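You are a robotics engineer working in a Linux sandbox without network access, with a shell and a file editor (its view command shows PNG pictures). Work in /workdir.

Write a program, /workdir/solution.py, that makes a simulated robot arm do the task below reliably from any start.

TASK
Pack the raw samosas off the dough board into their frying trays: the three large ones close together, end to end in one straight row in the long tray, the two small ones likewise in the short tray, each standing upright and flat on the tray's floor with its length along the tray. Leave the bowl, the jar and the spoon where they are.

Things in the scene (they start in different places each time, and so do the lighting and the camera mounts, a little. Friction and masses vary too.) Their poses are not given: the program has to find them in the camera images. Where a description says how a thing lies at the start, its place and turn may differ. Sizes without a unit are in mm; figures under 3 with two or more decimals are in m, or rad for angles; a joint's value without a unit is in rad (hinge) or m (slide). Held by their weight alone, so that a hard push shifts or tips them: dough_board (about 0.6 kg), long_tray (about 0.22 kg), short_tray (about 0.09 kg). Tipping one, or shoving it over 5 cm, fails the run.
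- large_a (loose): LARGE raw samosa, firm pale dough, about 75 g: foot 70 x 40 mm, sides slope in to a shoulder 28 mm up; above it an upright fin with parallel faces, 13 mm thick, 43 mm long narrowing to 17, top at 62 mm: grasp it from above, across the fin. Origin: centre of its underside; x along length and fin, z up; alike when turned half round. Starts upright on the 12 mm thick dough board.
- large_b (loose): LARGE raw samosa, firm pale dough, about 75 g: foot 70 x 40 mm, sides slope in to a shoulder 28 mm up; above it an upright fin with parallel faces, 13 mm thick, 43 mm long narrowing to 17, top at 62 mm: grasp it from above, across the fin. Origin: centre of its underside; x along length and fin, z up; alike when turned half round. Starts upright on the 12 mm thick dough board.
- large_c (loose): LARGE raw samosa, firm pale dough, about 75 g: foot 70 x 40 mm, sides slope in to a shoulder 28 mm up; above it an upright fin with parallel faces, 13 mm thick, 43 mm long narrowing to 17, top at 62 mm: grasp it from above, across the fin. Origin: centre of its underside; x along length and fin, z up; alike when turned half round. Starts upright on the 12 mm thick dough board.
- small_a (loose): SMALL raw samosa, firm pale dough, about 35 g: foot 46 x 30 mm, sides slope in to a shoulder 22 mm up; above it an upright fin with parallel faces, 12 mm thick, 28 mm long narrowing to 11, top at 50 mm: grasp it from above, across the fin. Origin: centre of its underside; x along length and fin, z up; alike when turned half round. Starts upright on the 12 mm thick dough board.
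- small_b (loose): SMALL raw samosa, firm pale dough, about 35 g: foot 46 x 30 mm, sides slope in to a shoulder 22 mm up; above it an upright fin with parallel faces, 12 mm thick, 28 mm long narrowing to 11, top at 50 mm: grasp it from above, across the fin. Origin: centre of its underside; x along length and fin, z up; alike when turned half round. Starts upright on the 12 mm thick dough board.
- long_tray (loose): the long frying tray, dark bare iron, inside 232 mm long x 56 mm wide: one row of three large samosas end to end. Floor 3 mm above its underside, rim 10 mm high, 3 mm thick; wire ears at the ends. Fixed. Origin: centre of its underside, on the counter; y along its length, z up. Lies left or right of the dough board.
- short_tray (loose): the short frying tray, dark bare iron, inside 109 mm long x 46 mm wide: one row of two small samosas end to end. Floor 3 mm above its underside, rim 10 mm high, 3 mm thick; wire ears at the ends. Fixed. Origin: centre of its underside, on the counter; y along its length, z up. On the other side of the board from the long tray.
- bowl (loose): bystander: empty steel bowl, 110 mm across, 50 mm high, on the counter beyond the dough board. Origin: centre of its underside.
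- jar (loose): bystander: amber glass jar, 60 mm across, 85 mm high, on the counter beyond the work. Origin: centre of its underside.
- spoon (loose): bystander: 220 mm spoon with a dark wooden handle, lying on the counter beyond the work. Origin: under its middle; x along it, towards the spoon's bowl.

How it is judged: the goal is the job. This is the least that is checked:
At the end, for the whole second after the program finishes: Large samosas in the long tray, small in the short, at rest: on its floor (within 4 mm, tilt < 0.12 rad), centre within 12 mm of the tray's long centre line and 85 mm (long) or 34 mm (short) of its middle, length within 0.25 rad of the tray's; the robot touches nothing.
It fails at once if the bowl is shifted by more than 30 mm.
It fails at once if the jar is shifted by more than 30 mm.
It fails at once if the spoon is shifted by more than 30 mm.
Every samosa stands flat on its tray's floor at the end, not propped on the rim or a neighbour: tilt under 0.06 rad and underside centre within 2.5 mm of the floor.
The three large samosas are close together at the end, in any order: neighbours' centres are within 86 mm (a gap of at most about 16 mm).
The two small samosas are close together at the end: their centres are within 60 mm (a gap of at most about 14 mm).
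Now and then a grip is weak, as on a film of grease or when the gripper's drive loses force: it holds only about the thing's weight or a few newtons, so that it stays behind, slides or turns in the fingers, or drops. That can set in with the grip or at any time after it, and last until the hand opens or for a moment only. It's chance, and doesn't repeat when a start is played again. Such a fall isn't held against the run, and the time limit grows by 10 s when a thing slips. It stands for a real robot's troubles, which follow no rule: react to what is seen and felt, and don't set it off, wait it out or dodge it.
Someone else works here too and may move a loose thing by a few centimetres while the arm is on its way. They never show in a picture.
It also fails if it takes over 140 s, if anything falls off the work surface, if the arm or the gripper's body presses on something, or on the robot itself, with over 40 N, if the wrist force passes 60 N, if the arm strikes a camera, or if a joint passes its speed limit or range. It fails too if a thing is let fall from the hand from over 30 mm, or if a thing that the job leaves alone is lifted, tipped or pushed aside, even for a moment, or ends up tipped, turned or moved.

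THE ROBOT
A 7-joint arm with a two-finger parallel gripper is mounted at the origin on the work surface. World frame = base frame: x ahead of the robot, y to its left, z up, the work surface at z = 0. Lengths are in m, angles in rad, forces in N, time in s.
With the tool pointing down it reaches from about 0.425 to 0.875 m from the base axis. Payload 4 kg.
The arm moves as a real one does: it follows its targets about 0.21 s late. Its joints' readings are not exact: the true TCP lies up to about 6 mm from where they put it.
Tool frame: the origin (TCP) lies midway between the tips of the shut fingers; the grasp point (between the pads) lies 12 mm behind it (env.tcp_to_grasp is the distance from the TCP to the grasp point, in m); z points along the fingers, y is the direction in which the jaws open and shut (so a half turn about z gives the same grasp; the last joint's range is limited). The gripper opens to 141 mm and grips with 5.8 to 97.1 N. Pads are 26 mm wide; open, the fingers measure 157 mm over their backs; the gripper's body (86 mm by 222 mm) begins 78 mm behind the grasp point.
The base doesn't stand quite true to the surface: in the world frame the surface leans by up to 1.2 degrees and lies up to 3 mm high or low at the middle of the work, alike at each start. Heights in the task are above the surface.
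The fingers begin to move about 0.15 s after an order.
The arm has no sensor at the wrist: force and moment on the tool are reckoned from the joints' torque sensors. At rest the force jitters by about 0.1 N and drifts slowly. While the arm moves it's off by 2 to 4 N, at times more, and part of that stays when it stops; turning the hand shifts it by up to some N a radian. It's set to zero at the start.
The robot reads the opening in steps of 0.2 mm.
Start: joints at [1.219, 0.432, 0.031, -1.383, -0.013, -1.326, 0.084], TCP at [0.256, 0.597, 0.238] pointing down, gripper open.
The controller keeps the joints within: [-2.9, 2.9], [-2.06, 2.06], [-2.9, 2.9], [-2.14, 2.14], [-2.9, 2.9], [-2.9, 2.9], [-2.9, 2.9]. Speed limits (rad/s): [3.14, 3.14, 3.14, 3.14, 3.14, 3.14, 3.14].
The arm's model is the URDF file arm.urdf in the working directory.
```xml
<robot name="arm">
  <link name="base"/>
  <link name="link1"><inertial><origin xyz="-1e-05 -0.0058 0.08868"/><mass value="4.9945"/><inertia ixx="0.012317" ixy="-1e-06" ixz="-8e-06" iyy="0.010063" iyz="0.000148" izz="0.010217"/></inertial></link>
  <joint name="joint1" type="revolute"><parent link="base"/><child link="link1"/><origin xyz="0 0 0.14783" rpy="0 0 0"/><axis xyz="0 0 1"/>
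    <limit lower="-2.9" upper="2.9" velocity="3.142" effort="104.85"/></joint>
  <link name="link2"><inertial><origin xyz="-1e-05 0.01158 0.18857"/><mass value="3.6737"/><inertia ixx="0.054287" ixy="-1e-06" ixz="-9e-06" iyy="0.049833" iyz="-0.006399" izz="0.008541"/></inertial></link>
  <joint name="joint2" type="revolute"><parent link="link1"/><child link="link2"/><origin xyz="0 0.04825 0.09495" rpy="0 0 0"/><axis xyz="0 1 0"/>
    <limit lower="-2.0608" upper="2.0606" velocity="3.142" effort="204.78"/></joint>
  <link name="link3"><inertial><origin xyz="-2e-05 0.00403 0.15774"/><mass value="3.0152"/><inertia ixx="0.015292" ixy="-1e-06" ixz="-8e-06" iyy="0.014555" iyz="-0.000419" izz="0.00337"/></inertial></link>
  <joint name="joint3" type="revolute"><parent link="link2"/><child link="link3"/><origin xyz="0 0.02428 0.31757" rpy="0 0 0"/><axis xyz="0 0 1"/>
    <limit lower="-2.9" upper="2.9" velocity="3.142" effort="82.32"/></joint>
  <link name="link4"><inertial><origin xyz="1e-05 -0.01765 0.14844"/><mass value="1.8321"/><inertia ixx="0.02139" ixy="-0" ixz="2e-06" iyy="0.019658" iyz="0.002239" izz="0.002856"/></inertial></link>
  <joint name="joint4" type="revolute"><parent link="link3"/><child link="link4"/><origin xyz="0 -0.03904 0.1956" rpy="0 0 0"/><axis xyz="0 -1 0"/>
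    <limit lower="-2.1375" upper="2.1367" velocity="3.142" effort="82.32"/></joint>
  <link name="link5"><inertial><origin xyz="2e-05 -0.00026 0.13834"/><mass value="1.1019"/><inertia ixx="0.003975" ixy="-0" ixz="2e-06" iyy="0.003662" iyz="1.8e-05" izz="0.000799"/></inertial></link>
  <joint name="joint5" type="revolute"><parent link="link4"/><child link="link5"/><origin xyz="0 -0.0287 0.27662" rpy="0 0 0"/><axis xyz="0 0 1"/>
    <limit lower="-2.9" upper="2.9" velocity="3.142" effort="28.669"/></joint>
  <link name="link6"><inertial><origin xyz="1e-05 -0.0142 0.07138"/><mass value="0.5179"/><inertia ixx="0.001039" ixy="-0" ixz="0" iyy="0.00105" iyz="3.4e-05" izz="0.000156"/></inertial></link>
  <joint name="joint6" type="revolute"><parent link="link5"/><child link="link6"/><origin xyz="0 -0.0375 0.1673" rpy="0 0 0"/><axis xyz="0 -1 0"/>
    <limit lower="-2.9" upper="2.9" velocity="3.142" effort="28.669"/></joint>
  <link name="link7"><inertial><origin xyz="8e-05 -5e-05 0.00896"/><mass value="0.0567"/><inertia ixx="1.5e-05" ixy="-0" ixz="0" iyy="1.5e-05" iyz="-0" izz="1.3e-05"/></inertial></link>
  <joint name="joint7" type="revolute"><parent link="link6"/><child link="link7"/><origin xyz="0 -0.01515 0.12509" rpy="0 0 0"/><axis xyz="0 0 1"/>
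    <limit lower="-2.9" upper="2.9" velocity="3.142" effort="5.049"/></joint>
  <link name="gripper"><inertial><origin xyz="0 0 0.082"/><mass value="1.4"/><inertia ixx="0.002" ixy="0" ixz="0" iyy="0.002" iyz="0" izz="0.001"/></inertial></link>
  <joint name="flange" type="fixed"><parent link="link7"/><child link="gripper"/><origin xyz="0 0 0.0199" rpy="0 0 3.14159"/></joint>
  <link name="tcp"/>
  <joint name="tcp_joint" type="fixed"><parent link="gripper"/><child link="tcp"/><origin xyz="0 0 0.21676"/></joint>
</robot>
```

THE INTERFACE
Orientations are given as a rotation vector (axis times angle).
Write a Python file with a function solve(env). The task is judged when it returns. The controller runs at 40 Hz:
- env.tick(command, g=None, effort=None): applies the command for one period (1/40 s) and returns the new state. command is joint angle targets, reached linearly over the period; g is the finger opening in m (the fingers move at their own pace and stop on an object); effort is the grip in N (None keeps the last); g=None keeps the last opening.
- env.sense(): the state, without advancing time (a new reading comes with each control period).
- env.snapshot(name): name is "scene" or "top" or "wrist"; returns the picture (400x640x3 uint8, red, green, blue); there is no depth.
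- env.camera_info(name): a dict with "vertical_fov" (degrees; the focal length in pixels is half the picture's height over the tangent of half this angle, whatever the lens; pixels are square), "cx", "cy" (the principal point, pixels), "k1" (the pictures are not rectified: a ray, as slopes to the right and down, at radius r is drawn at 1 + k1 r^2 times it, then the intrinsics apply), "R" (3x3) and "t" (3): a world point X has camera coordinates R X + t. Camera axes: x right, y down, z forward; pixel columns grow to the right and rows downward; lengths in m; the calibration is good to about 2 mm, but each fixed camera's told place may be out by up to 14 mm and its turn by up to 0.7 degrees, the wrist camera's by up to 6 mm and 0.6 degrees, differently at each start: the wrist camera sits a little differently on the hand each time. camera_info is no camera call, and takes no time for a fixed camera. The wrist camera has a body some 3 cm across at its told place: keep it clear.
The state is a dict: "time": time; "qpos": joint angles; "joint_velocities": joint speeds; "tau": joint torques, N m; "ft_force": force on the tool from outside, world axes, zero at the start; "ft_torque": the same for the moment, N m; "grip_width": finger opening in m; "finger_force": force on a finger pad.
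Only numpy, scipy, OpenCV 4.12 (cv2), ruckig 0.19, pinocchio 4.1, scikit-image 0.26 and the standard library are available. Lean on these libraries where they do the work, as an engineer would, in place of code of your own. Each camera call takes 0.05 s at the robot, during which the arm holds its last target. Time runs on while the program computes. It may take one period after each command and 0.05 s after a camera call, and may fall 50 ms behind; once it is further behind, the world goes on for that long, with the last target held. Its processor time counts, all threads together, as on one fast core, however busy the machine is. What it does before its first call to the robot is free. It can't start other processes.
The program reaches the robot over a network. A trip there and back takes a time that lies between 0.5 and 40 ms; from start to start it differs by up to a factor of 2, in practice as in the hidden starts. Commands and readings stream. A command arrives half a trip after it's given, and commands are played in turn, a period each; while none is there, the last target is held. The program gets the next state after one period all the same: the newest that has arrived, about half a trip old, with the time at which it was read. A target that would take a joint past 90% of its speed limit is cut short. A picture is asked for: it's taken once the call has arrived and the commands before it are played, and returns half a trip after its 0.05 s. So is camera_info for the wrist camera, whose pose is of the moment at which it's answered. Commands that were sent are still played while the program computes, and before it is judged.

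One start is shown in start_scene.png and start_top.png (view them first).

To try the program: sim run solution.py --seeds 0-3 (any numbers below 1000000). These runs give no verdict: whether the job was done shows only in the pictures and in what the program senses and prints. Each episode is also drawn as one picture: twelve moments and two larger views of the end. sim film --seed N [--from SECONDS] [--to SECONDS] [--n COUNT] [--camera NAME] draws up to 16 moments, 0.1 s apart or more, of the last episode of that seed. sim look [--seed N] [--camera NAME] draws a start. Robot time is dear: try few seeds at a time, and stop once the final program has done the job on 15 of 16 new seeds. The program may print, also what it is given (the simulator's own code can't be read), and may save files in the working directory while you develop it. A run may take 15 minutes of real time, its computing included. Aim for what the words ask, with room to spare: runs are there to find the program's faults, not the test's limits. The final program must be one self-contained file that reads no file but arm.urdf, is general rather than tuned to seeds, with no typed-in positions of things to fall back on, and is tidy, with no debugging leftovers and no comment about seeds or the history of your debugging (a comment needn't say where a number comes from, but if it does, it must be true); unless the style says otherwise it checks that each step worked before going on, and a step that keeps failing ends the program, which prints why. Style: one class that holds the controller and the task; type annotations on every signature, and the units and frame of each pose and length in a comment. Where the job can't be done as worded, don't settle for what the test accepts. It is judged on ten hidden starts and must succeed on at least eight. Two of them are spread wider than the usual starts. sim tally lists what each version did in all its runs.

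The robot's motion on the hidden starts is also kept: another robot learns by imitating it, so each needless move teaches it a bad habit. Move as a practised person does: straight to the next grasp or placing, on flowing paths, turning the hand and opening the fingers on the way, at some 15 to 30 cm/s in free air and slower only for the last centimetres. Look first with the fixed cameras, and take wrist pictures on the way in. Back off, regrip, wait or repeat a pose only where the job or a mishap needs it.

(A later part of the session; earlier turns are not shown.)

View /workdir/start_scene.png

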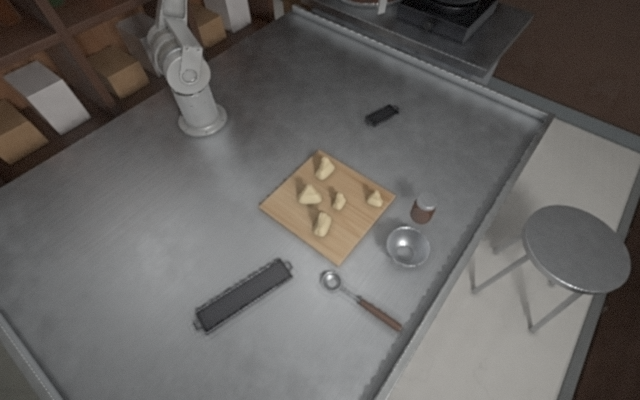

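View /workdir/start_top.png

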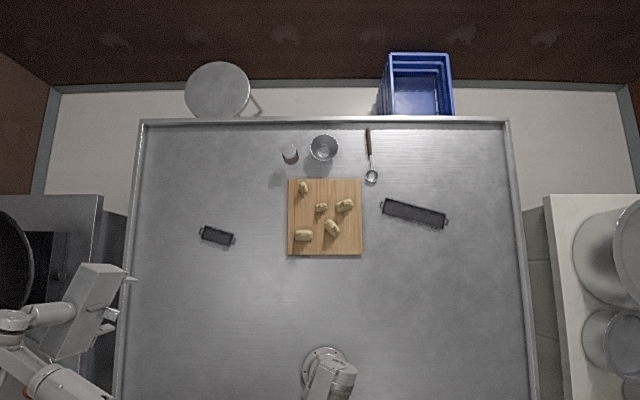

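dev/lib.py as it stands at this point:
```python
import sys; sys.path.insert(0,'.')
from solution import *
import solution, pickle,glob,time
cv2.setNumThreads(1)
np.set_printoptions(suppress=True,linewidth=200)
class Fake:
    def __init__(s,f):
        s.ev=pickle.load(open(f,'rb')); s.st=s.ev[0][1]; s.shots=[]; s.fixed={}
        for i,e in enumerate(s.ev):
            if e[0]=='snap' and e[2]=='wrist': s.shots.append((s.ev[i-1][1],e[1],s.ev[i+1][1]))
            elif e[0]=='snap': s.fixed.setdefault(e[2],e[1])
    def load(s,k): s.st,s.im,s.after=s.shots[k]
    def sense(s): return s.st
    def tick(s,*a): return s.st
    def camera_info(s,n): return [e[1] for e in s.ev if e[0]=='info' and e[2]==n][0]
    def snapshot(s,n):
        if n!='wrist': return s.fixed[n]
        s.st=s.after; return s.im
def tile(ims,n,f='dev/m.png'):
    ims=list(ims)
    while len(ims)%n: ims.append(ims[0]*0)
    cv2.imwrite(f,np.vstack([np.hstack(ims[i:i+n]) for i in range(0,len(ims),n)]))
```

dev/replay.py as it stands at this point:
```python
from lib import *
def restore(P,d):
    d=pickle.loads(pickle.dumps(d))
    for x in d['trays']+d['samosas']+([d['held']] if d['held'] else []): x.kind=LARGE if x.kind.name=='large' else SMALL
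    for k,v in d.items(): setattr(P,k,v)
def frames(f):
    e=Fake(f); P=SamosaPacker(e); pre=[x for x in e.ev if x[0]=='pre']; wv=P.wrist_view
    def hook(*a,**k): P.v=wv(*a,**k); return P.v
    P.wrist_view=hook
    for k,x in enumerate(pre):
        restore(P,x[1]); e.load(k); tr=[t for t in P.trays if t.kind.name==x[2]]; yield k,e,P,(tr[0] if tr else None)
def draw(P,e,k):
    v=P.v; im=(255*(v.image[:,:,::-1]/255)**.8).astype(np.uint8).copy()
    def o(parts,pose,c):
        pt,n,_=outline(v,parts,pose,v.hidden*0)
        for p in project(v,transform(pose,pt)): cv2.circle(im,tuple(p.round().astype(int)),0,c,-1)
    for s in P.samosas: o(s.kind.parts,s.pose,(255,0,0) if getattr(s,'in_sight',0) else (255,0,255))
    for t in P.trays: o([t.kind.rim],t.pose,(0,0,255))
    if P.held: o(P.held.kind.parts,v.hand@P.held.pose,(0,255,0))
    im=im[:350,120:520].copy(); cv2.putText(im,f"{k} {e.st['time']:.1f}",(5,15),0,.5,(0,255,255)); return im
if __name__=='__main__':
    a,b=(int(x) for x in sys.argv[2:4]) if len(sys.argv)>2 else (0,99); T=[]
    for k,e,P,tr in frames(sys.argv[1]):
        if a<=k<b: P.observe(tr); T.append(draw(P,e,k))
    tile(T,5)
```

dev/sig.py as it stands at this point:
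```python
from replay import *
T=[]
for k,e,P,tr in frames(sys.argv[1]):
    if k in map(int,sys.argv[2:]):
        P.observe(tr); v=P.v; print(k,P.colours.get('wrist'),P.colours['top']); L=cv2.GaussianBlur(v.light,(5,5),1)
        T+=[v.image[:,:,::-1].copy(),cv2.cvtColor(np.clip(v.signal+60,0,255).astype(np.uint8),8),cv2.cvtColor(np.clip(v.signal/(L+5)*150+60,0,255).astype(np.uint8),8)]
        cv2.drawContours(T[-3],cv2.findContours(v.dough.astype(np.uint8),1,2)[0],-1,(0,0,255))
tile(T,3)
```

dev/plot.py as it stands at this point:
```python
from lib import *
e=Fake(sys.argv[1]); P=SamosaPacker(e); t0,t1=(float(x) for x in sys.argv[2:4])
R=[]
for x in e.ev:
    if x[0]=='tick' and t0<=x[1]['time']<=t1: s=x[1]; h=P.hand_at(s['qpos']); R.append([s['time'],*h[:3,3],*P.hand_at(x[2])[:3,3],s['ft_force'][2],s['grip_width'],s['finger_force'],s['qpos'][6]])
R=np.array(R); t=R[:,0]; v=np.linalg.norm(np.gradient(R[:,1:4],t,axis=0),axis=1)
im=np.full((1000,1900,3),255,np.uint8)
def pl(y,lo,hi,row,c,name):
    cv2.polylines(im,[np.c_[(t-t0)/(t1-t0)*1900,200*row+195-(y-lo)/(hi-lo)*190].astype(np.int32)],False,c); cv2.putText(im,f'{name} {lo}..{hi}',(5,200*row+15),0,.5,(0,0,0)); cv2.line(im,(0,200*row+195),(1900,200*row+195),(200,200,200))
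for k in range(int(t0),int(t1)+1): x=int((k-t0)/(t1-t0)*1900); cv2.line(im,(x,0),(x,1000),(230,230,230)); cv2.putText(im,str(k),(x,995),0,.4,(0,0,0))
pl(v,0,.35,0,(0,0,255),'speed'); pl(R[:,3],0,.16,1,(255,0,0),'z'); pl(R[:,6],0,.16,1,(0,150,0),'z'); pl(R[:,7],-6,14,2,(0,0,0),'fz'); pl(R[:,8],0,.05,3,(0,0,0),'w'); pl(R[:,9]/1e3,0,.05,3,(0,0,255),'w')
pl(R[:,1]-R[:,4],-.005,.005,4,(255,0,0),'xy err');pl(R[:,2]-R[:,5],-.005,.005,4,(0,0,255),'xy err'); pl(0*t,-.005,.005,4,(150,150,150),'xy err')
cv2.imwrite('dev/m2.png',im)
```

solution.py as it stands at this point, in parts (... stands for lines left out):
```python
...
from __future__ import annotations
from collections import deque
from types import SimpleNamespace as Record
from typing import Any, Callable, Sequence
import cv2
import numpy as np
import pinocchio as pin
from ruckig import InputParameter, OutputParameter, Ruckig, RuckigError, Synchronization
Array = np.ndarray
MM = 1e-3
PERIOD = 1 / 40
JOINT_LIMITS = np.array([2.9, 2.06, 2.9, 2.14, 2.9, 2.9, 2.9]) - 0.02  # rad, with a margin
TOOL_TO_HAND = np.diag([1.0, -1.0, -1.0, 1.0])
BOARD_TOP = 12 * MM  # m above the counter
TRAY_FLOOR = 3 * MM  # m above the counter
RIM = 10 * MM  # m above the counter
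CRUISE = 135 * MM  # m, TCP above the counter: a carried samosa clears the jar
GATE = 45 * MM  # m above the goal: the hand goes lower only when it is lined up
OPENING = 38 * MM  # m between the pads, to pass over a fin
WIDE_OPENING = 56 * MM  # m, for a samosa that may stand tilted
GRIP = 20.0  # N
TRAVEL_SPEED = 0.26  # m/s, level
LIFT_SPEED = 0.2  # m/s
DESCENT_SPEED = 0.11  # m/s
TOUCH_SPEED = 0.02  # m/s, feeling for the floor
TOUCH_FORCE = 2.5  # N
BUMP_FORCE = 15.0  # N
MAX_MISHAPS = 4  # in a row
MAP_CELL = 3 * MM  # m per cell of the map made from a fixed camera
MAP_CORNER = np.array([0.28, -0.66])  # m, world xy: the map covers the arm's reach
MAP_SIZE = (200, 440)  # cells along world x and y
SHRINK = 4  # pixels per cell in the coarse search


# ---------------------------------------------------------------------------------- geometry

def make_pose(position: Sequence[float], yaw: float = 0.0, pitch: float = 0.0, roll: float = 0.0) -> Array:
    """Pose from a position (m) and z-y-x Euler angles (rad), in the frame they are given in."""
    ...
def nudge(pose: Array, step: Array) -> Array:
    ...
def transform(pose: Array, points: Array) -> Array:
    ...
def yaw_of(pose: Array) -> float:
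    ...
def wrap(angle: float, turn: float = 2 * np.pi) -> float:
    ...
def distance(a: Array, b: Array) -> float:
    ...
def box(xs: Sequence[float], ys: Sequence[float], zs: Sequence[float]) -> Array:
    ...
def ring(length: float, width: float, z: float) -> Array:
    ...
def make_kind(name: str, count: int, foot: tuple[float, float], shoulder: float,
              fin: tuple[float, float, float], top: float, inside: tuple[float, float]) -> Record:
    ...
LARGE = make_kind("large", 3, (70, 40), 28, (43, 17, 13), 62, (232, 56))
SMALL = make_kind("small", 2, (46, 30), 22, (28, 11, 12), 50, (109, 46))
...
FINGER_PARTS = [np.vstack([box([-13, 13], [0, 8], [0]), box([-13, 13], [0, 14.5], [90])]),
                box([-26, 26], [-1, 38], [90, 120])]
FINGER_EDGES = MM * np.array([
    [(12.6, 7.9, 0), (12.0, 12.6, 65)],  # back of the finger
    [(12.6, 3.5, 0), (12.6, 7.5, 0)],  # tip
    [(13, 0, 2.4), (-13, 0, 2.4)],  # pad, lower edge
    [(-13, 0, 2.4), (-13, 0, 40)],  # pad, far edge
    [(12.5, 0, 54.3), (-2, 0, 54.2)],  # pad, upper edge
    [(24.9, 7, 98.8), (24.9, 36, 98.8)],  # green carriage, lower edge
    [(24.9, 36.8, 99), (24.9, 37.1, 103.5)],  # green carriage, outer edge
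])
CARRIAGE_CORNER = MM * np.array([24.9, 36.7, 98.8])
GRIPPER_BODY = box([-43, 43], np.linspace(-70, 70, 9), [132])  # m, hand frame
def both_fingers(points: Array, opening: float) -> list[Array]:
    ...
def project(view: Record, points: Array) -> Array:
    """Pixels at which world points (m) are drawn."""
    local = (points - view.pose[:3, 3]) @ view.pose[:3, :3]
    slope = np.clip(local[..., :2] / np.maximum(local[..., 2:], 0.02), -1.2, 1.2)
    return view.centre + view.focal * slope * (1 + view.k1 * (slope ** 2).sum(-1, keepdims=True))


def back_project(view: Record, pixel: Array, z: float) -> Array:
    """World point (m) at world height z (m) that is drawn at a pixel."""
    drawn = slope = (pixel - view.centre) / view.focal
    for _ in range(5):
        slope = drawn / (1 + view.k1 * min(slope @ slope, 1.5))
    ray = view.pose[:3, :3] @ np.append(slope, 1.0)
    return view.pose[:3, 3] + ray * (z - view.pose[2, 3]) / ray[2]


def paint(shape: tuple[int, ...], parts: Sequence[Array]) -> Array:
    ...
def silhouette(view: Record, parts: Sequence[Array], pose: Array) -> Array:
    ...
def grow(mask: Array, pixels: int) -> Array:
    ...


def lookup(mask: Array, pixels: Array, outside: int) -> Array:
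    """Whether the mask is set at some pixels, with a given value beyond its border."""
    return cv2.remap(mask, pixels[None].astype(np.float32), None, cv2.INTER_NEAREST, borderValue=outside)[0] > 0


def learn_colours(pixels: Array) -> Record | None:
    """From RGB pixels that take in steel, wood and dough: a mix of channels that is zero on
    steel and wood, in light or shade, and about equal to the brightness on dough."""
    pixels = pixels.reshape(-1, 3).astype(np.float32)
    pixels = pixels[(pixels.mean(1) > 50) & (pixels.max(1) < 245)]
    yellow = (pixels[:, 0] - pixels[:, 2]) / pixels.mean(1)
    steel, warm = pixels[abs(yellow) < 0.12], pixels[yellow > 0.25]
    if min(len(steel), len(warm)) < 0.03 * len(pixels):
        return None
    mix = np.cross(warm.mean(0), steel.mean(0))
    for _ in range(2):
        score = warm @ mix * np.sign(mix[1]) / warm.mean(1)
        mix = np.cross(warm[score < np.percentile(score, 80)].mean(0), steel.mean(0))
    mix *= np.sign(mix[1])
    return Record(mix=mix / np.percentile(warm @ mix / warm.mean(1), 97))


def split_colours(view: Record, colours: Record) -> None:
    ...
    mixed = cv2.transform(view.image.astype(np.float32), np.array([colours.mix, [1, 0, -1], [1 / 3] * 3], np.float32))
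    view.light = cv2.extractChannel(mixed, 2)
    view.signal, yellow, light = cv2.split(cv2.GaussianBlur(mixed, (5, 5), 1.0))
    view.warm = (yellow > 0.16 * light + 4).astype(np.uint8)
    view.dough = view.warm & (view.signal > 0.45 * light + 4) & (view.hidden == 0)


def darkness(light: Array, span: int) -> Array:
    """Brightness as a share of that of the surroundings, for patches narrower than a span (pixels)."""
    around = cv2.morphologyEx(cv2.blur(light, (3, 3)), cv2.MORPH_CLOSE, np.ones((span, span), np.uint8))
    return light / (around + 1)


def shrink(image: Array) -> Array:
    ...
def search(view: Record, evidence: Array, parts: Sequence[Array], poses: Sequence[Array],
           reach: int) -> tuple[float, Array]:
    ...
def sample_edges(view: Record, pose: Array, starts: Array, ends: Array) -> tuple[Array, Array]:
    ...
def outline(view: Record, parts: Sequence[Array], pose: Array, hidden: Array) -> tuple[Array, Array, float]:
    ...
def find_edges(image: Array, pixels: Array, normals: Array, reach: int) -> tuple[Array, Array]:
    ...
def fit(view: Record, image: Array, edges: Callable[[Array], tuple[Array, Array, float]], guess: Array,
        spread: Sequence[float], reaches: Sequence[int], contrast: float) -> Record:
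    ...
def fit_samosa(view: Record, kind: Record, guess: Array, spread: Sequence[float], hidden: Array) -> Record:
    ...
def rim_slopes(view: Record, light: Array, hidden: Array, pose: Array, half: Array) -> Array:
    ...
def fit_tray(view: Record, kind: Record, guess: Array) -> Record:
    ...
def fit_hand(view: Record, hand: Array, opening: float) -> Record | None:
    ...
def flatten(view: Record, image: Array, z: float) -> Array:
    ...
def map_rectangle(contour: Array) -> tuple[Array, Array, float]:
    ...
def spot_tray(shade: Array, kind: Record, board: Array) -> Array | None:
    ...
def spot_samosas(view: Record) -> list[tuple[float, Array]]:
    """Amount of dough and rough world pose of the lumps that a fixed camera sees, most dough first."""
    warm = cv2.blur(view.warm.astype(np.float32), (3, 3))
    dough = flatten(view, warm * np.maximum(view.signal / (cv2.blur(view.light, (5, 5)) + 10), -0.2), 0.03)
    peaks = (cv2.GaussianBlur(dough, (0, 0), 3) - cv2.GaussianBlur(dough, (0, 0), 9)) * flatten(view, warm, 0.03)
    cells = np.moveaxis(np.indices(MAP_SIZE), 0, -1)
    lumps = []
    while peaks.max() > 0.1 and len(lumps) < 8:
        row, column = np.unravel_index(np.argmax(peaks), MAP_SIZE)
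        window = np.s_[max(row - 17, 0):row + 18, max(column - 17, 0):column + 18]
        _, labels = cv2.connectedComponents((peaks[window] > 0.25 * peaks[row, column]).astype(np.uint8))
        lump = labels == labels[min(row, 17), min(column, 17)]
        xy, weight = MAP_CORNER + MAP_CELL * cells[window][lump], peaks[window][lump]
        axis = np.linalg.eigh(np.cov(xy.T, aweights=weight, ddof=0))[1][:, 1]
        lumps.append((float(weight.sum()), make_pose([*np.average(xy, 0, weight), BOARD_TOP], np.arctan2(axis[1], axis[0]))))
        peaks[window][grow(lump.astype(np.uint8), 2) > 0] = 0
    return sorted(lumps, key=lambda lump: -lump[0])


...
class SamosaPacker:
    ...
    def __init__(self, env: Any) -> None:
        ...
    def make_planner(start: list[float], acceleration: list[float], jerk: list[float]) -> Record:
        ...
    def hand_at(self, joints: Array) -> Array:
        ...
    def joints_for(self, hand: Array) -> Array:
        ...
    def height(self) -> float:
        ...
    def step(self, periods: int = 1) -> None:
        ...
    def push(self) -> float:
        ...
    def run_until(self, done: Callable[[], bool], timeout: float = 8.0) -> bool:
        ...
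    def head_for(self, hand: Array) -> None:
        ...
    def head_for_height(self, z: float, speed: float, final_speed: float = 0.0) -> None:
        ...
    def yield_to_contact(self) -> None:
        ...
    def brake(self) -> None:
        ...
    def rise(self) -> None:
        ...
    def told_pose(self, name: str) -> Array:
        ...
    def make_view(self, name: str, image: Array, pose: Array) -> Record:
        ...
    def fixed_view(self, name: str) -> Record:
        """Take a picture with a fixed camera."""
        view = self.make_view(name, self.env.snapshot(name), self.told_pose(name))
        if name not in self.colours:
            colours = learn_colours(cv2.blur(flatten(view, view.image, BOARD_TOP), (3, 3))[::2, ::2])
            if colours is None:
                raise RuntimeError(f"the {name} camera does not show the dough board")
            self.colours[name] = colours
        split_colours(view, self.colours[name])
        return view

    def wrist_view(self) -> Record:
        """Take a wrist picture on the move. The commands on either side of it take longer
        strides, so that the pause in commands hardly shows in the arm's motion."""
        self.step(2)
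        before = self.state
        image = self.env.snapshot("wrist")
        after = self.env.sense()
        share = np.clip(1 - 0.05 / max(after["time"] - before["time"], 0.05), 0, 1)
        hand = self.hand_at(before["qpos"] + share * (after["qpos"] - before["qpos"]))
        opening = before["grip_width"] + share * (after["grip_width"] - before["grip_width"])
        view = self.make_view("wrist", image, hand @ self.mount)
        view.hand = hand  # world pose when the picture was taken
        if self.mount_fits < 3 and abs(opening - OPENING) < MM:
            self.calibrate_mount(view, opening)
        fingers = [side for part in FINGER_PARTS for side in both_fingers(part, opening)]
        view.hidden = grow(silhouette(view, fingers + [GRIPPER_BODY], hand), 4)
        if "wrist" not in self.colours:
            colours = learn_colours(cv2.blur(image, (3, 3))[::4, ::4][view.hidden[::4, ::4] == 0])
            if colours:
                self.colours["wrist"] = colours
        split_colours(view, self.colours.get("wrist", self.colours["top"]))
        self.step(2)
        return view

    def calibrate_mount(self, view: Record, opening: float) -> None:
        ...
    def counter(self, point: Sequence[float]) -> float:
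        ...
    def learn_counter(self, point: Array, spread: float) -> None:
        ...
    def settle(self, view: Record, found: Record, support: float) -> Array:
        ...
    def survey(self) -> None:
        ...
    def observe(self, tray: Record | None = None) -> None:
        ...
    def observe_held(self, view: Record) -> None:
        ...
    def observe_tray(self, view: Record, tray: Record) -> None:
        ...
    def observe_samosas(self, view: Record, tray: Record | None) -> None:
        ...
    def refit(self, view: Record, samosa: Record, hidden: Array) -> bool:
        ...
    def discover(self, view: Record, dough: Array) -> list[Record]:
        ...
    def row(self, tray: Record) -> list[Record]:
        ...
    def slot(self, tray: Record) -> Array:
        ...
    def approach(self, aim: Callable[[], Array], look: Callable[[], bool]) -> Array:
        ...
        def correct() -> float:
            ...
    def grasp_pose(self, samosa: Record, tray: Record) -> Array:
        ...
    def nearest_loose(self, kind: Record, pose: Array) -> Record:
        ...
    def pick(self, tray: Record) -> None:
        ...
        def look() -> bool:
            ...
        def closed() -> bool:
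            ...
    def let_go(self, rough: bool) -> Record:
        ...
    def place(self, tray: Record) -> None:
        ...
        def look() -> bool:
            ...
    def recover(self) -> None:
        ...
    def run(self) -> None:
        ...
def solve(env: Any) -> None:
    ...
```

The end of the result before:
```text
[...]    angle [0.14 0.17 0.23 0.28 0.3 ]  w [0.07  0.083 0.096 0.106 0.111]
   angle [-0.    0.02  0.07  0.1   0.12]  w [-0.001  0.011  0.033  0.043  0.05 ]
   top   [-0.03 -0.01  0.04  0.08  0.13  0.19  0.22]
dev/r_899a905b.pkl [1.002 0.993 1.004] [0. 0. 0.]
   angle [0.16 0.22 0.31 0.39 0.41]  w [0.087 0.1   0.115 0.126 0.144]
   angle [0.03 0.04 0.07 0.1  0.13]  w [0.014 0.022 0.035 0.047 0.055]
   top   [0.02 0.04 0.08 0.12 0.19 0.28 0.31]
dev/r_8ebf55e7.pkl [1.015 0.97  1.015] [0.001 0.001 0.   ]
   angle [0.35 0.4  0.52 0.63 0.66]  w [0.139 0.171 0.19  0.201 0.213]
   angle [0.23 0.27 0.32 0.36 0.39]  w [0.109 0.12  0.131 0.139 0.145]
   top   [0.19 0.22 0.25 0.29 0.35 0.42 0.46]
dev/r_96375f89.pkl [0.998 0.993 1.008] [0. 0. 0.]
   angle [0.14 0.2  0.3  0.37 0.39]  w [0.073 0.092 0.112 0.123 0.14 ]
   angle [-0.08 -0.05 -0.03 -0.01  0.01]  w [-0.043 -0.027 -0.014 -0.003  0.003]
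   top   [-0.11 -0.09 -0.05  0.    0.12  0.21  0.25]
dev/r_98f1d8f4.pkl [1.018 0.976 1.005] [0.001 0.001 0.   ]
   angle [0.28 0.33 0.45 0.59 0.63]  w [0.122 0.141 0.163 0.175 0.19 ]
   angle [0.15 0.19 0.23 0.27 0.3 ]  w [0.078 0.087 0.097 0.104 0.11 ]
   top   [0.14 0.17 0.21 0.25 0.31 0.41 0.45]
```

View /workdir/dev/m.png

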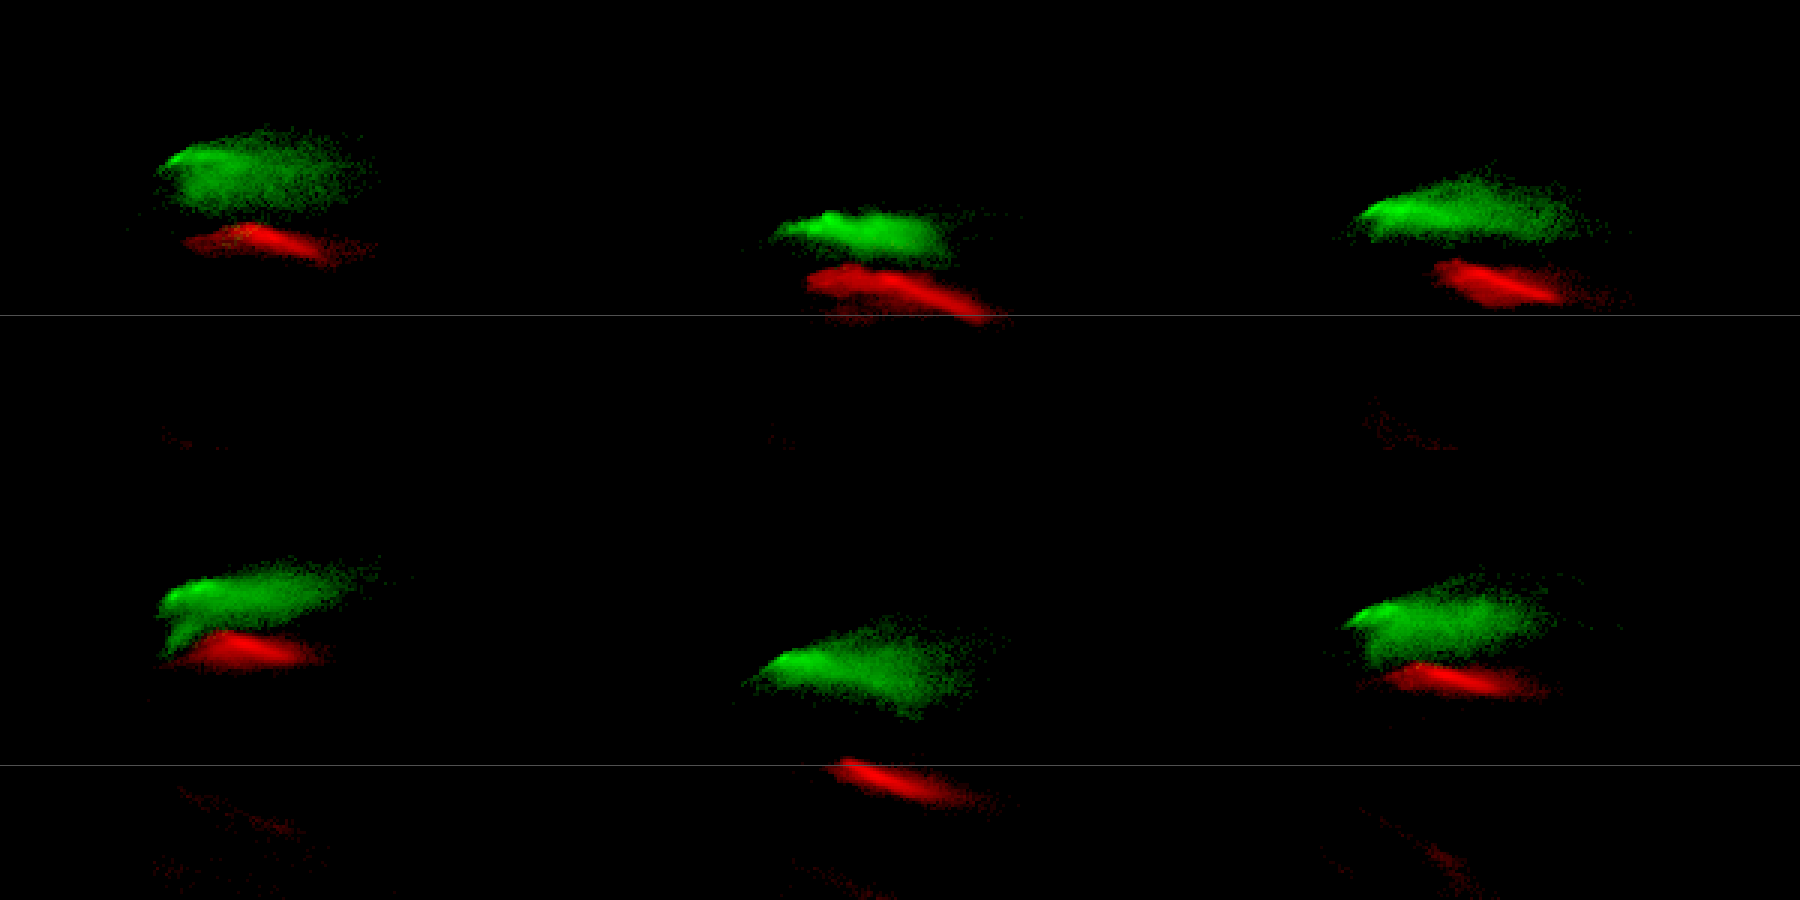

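```bash
cd /workdir; python3 - <<'E'
s=open('solution.py').read()
def rep(a,b):
    global s
    assert a in s,a
    s=s.replace(a,b)
a=s.index("def learn_colours("); b=s.index("def darkness(")
s=s[:a]+'''def split_colours(view: Record) -> None:
    """Add to a view its brightness, its smoothed colour channels and a mask of warm colour."""
    green, yellow, view.light = cv2.split(cv2.transform(view.image.astype(np.float32), COLOUR_MIX))
    view.green, view.yellow = (cv2.GaussianBlur(channel, (5, 5), 1.0) for channel in (green, yellow))
    view.soft_light = cv2.GaussianBlur(view.light, (9, 9), 1.8)
    view.warm = (view.yellow > 0.16 * view.soft_light + 4) & (view.hidden == 0)
    view.warm = view.warm.astype(np.uint8)


def learn_colours(view: Record, region: Array) -> Record:
    """How green steel, wood and dough are, from a masked region of a view that takes in the board."""
    green, yellow, light = (channel[::3, ::3][region[::3, ::3] > 0] for channel in (view.green, view.yellow, view.soft_light))
    green, warm = green / (light + 1), yellow > 0.28 * light + 4
    if warm.sum() < 200:
        return Record(steel=0.0, wood=0.02, dough=0.1, support=0)
    wood, dough = np.percentile(green[warm], [45, 97])
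    return Record(steel=float(np.percentile(green[~warm], 50)) if warm.mean() < 0.95 else 0.0, wood=float(wood),
                  dough=float(np.clip(dough, wood + 0.06, wood + 0.12)), support=int(warm.sum()))


def mark_dough(view: Record, colours: Record) -> None:
    """Add to a view a signal that is zero on steel and wood, in light or shade, and about equal
    to the brightness on dough; and a mask of dough."""
    woody = np.clip(view.yellow / 0.33, 0, view.soft_light)
    plain = colours.steel * (view.soft_light - woody) + colours.wood * woody
    view.signal = (view.green - plain) / (colours.dough - colours.wood)
    view.dough = view.warm & (view.signal > 0.45 * view.soft_light + 2)


'''+s[b:]
rep("SHRINK = 4","COLOUR_MIX = np.array([[-1, 2, -1], [1, 0, -1], [1 / 3] * 3], np.float32)  # RGB to green, yellow, brightness\nSHRINK = 4")
a=s.index("        if name not in self.colours:\n"); b=s.index("        return view\n\n    def wrist_view")
s=s[:a]+'''        split_colours(view)
        if name not in self.colours:
            reach = box(*(MAP_CORNER[:, None] + MAP_CELL * np.outer(MAP_SIZE, [0, 1])) / MM, [0])
            self.colours[name] = learn_colours(view, silhouette(view, [reach], np.eye(4)))
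        mark_dough(view, self.colours[name])
'''+s[b:]
a=s.index('        if "wrist" not in self.colours:\n'); b=s.index("        self.step(2)\n        return view")
s=s[:a]+'''        split_colours(view)
        colours = learn_colours(view, 1 - view.hidden)
        if "wrist" not in self.colours or colours.support > self.colours["wrist"].support:
            self.colours["wrist"] = colours
        mark_dough(view, self.colours["wrist"])
'''+s[b:]
rep('''    warm = cv2.blur(view.warm.astype(np.float32), (3, 3))
    dough = flatten(view, warm * np.maximum(view.signal / (cv2.blur(view.light, (5, 5)) + 10), -0.2), 0.03)
''','''    warm = cv2.blur(view.warm.astype(np.float32), (3, 3))
    dough = flatten(view, warm * np.maximum(view.signal / (view.soft_light + 10), -0.2), 0.03)
''')
open('solution.py','w').write(s)
s=open('dev/replay.py').read()
s=s.replace("    for k,v in d.items(): setattr(P,k,v)","    for k,v in d.items():\n        if k!='colours': setattr(P,k,v)")
open('dev/replay.py','w').write(s)
s=open('dev/sig.py').read().replace(",P.colours['top']","").replace("    if k in map","    if k not in map(int,sys.argv[2:]): P.wrist_view()\n    if k in map").replace("L=cv2.GaussianBlur(v.light,(5,5),1)","L=v.soft_light")
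open('dev/sig.py','w').write(s)
E
cat > dev/top.py <<'E'
from lib import *
for f in sorted(glob.glob('dev/[rp]*_*.pkl')):
    e=Fake(f); P=SamosaPacker(e); P.survey(); print(f,[round(a) for a,p in spot_samosas(P.fixed_view('top'))],{k:round(v,3) for k,v in vars(P.colours['top']).items()})
E
python3 dev/top.py
python3 dev/sig.py dev/r_61340889.pkl 1 3; cp dev/m.png dev/a.png;  python3 dev/sig.py dev/r_8ebf55e7.pkl 1 9 10; python3 -c "
import cv2,numpy as np; cv2.imwrite('dev/m.png',np.vstack([cv2.imread('dev/a.png'),cv2.imread('dev/m.png')]))"
cat > dev/tj.py <<'E'
from replay import *
T=[]
for f in sorted(glob.glob('dev/r_*')):
    o=[]
    for k,e,P,tr in frames(f):
        if not tr: P.wrist_view(); continue
        old=tr.pose.copy(); P.observe(tr); d=(np.linalg.inv(old)@tr.pose)[:2,3]*1e3; o.append(f"{k}:{d[0]:.1f},{d[1]:.1f}" if tr.in_sight else f"{k}:--")
        if not tr.in_sight or 2.5<abs(d[0])<12 and k>5: T.append(draw(P,e,k))
    print(f,' '.join(o))
tile(T,5,'dev/m2.png')
E
python3 dev/tj.py
```

View /workdir/dev/m.png

View /workdir/dev/m2.png

```text
dev/p2_15acb3e1.pkl [102, 97, 94, 56, 50] {'steel': -0.074, 'wood': 0.008, 'dough': 0.079, 'support': 591}
dev/p2_2e97e816.pkl [97, 91, 87, 56, 41] {'steel': -0.069, 'wood': -0.005, 'dough': 0.061, 'support': 604}
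dev/p2_8ebf55e7.pkl [79, 78, 74, 48, 38] {'steel': -0.073, 'wood': 0.053, 'dough': 0.113, 'support': 589}
dev/p2_f35a5fa2.pkl [94, 91, 89, 55, 43] {'steel': 0.001, 'wood': 0.007, 'dough': 0.075, 'support': 630}
dev/r_15acb3e1.pkl [102, 97, 94, 56, 50] {'steel': -0.074, 'wood': 0.008, 'dough': 0.079, 'support': 591}
dev/r_61340889.pkl [97, 84, 81, 58, 49] {'steel': 0.015, 'wood': 0.048, 'dough': 0.108, 'support': 617}
dev/r_899a905b.pkl [96, 90, 86, 52, 51] {'steel': -0.02, 'wood': 0.012, 'dough': 0.08, 'support': 619}
dev/r_8ebf55e7.pkl [79, 78, 74, 48, 38] {'steel': -0.073, 'wood': 0.053, 'dough': 0.113, 'support': 589}
dev/r_96375f89.pkl [107, 107, 92, 55, 47] {'steel': -0.012, 'wood': -0.023, 'dough': 0.075, 'support': 636}
dev/r_98f1d8f4.pkl [107, 100, 96, 54, 41] {'steel': -0.053, 'wood': 0.034, 'dough': 0.094, 'support': 603}
1 namespace(steel=-0.017894122749567032, wood=0.007115672295913102, dough=0.0671156722959131, support=2140)
3 namespace(steel=-0.017659680917859077, wood=0.02279496099799871, dough=0.0884211304038763, support=13532)
1 namespace(steel=-0.09268669039011002, wood=0.04167128521949053, dough=0.10866569519042969, support=10530)
9 namespace(steel=-0.09278421849012375, wood=0.04118762090802193, dough=0.1061818416416645, support=11455)
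10 namespace(steel=-0.09278421849012375, wood=0.04118762090802193, dough=0.1061818416416645, support=11455)
dev/r_15acb3e1.pkl 4:-6.2,-5.4 5:0.4,-2.0 6:0.2,-0.1 7:0.2,-0.0 12:-0.4,2.6 13:0.2,-1.5 14:0.8,-0.4 15:0.3,0.1 19:-1.2,3.0 20:0.0,-1.8 21:0.0,-0.8 25:0.0,0.2 26:0.1,0.0 27:0.1,0.0
dev/r_61340889.pkl 9:-23.8,-2.5 10:-2.6,-2.7 11:0.4,0.0 12:-2.6,1.2
dev/r_899a905b.pkl 3:-22.7,-0.2 4:1.1,-2.1 5:-0.2,0.0 6:0.2,0.7 13:1.6,1.7 14:-0.5,-1.1 15:-0.1,-0.5 16:0.2,0.1 20:0.8,4.0 21:-0.1,-2.8 22:0.1,-0.4 23:-2.0,0.1 27:8.9,-14.8 28:-2.8,-0.1 29:0.9,0.3 33:0.4,-0.1 34:-0.3,-0.1 35:0.3,0.1
dev/r_8ebf55e7.pkl 7:-3.6,-1.2 8:1.2,-1.1 9:-0.9,-0.3 10:-0.1,0.4 14:-- 15:0.6,0.0 16:-0.7,-0.1 17:0.1,-0.2 21:-0.0,2.9 22:10.4,-0.9 23:-0.9,0.3 24:-0.3,-0.0 25:0.6,-0.0 29:2.2,2.1 30:-0.7,-1.6 31:-1.1,0.0 32:0.3,-0.3 36:-4.3,4.8 37:-1.3,-4.1 38:0.1,-0.4 39:3.6,0.2
dev/r_96375f89.pkl 3:-9.9,12.4 4:-0.0,-2.4 5:0.4,-0.4 6:0.1,0.2 10:-0.1,4.2 11:-0.9,-3.4 12:1.7,-0.1 13:-0.9,0.0 17:-0.0,-8.6 18:-1.0,-0.9 19:0.8,0.1 20:-0.2,0.2 24:0.1,2.2 25:-0.8,-1.1 26:0.9,-0.3 27:0.2,-0.3 31:-0.1,2.1 32:-2.1,-1.2 33:0.2,-0.1 34:3.7,-0.2
dev/r_98f1d8f4.pkl 4:23.9,11.0 5:0.6,-0.9 6:0.5,-0.2 7:-0.2,-0.1 14:-1.2,1.8 15:1.2,-1.0 16:0.6,-0.2 17:0.3,-0.1 24:-1.8,-0.8 25:-0.2,1.9 26:0.0,-0.5 27:0.2,-0.1 31:-9.5,-5.8 32:-0.8,0.7 33:1.3,-0.7 34:0.7,-0.2 38:-- 39:-1.7,1.1 40:1.2,-0.5 41:-0.6,0.1
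```

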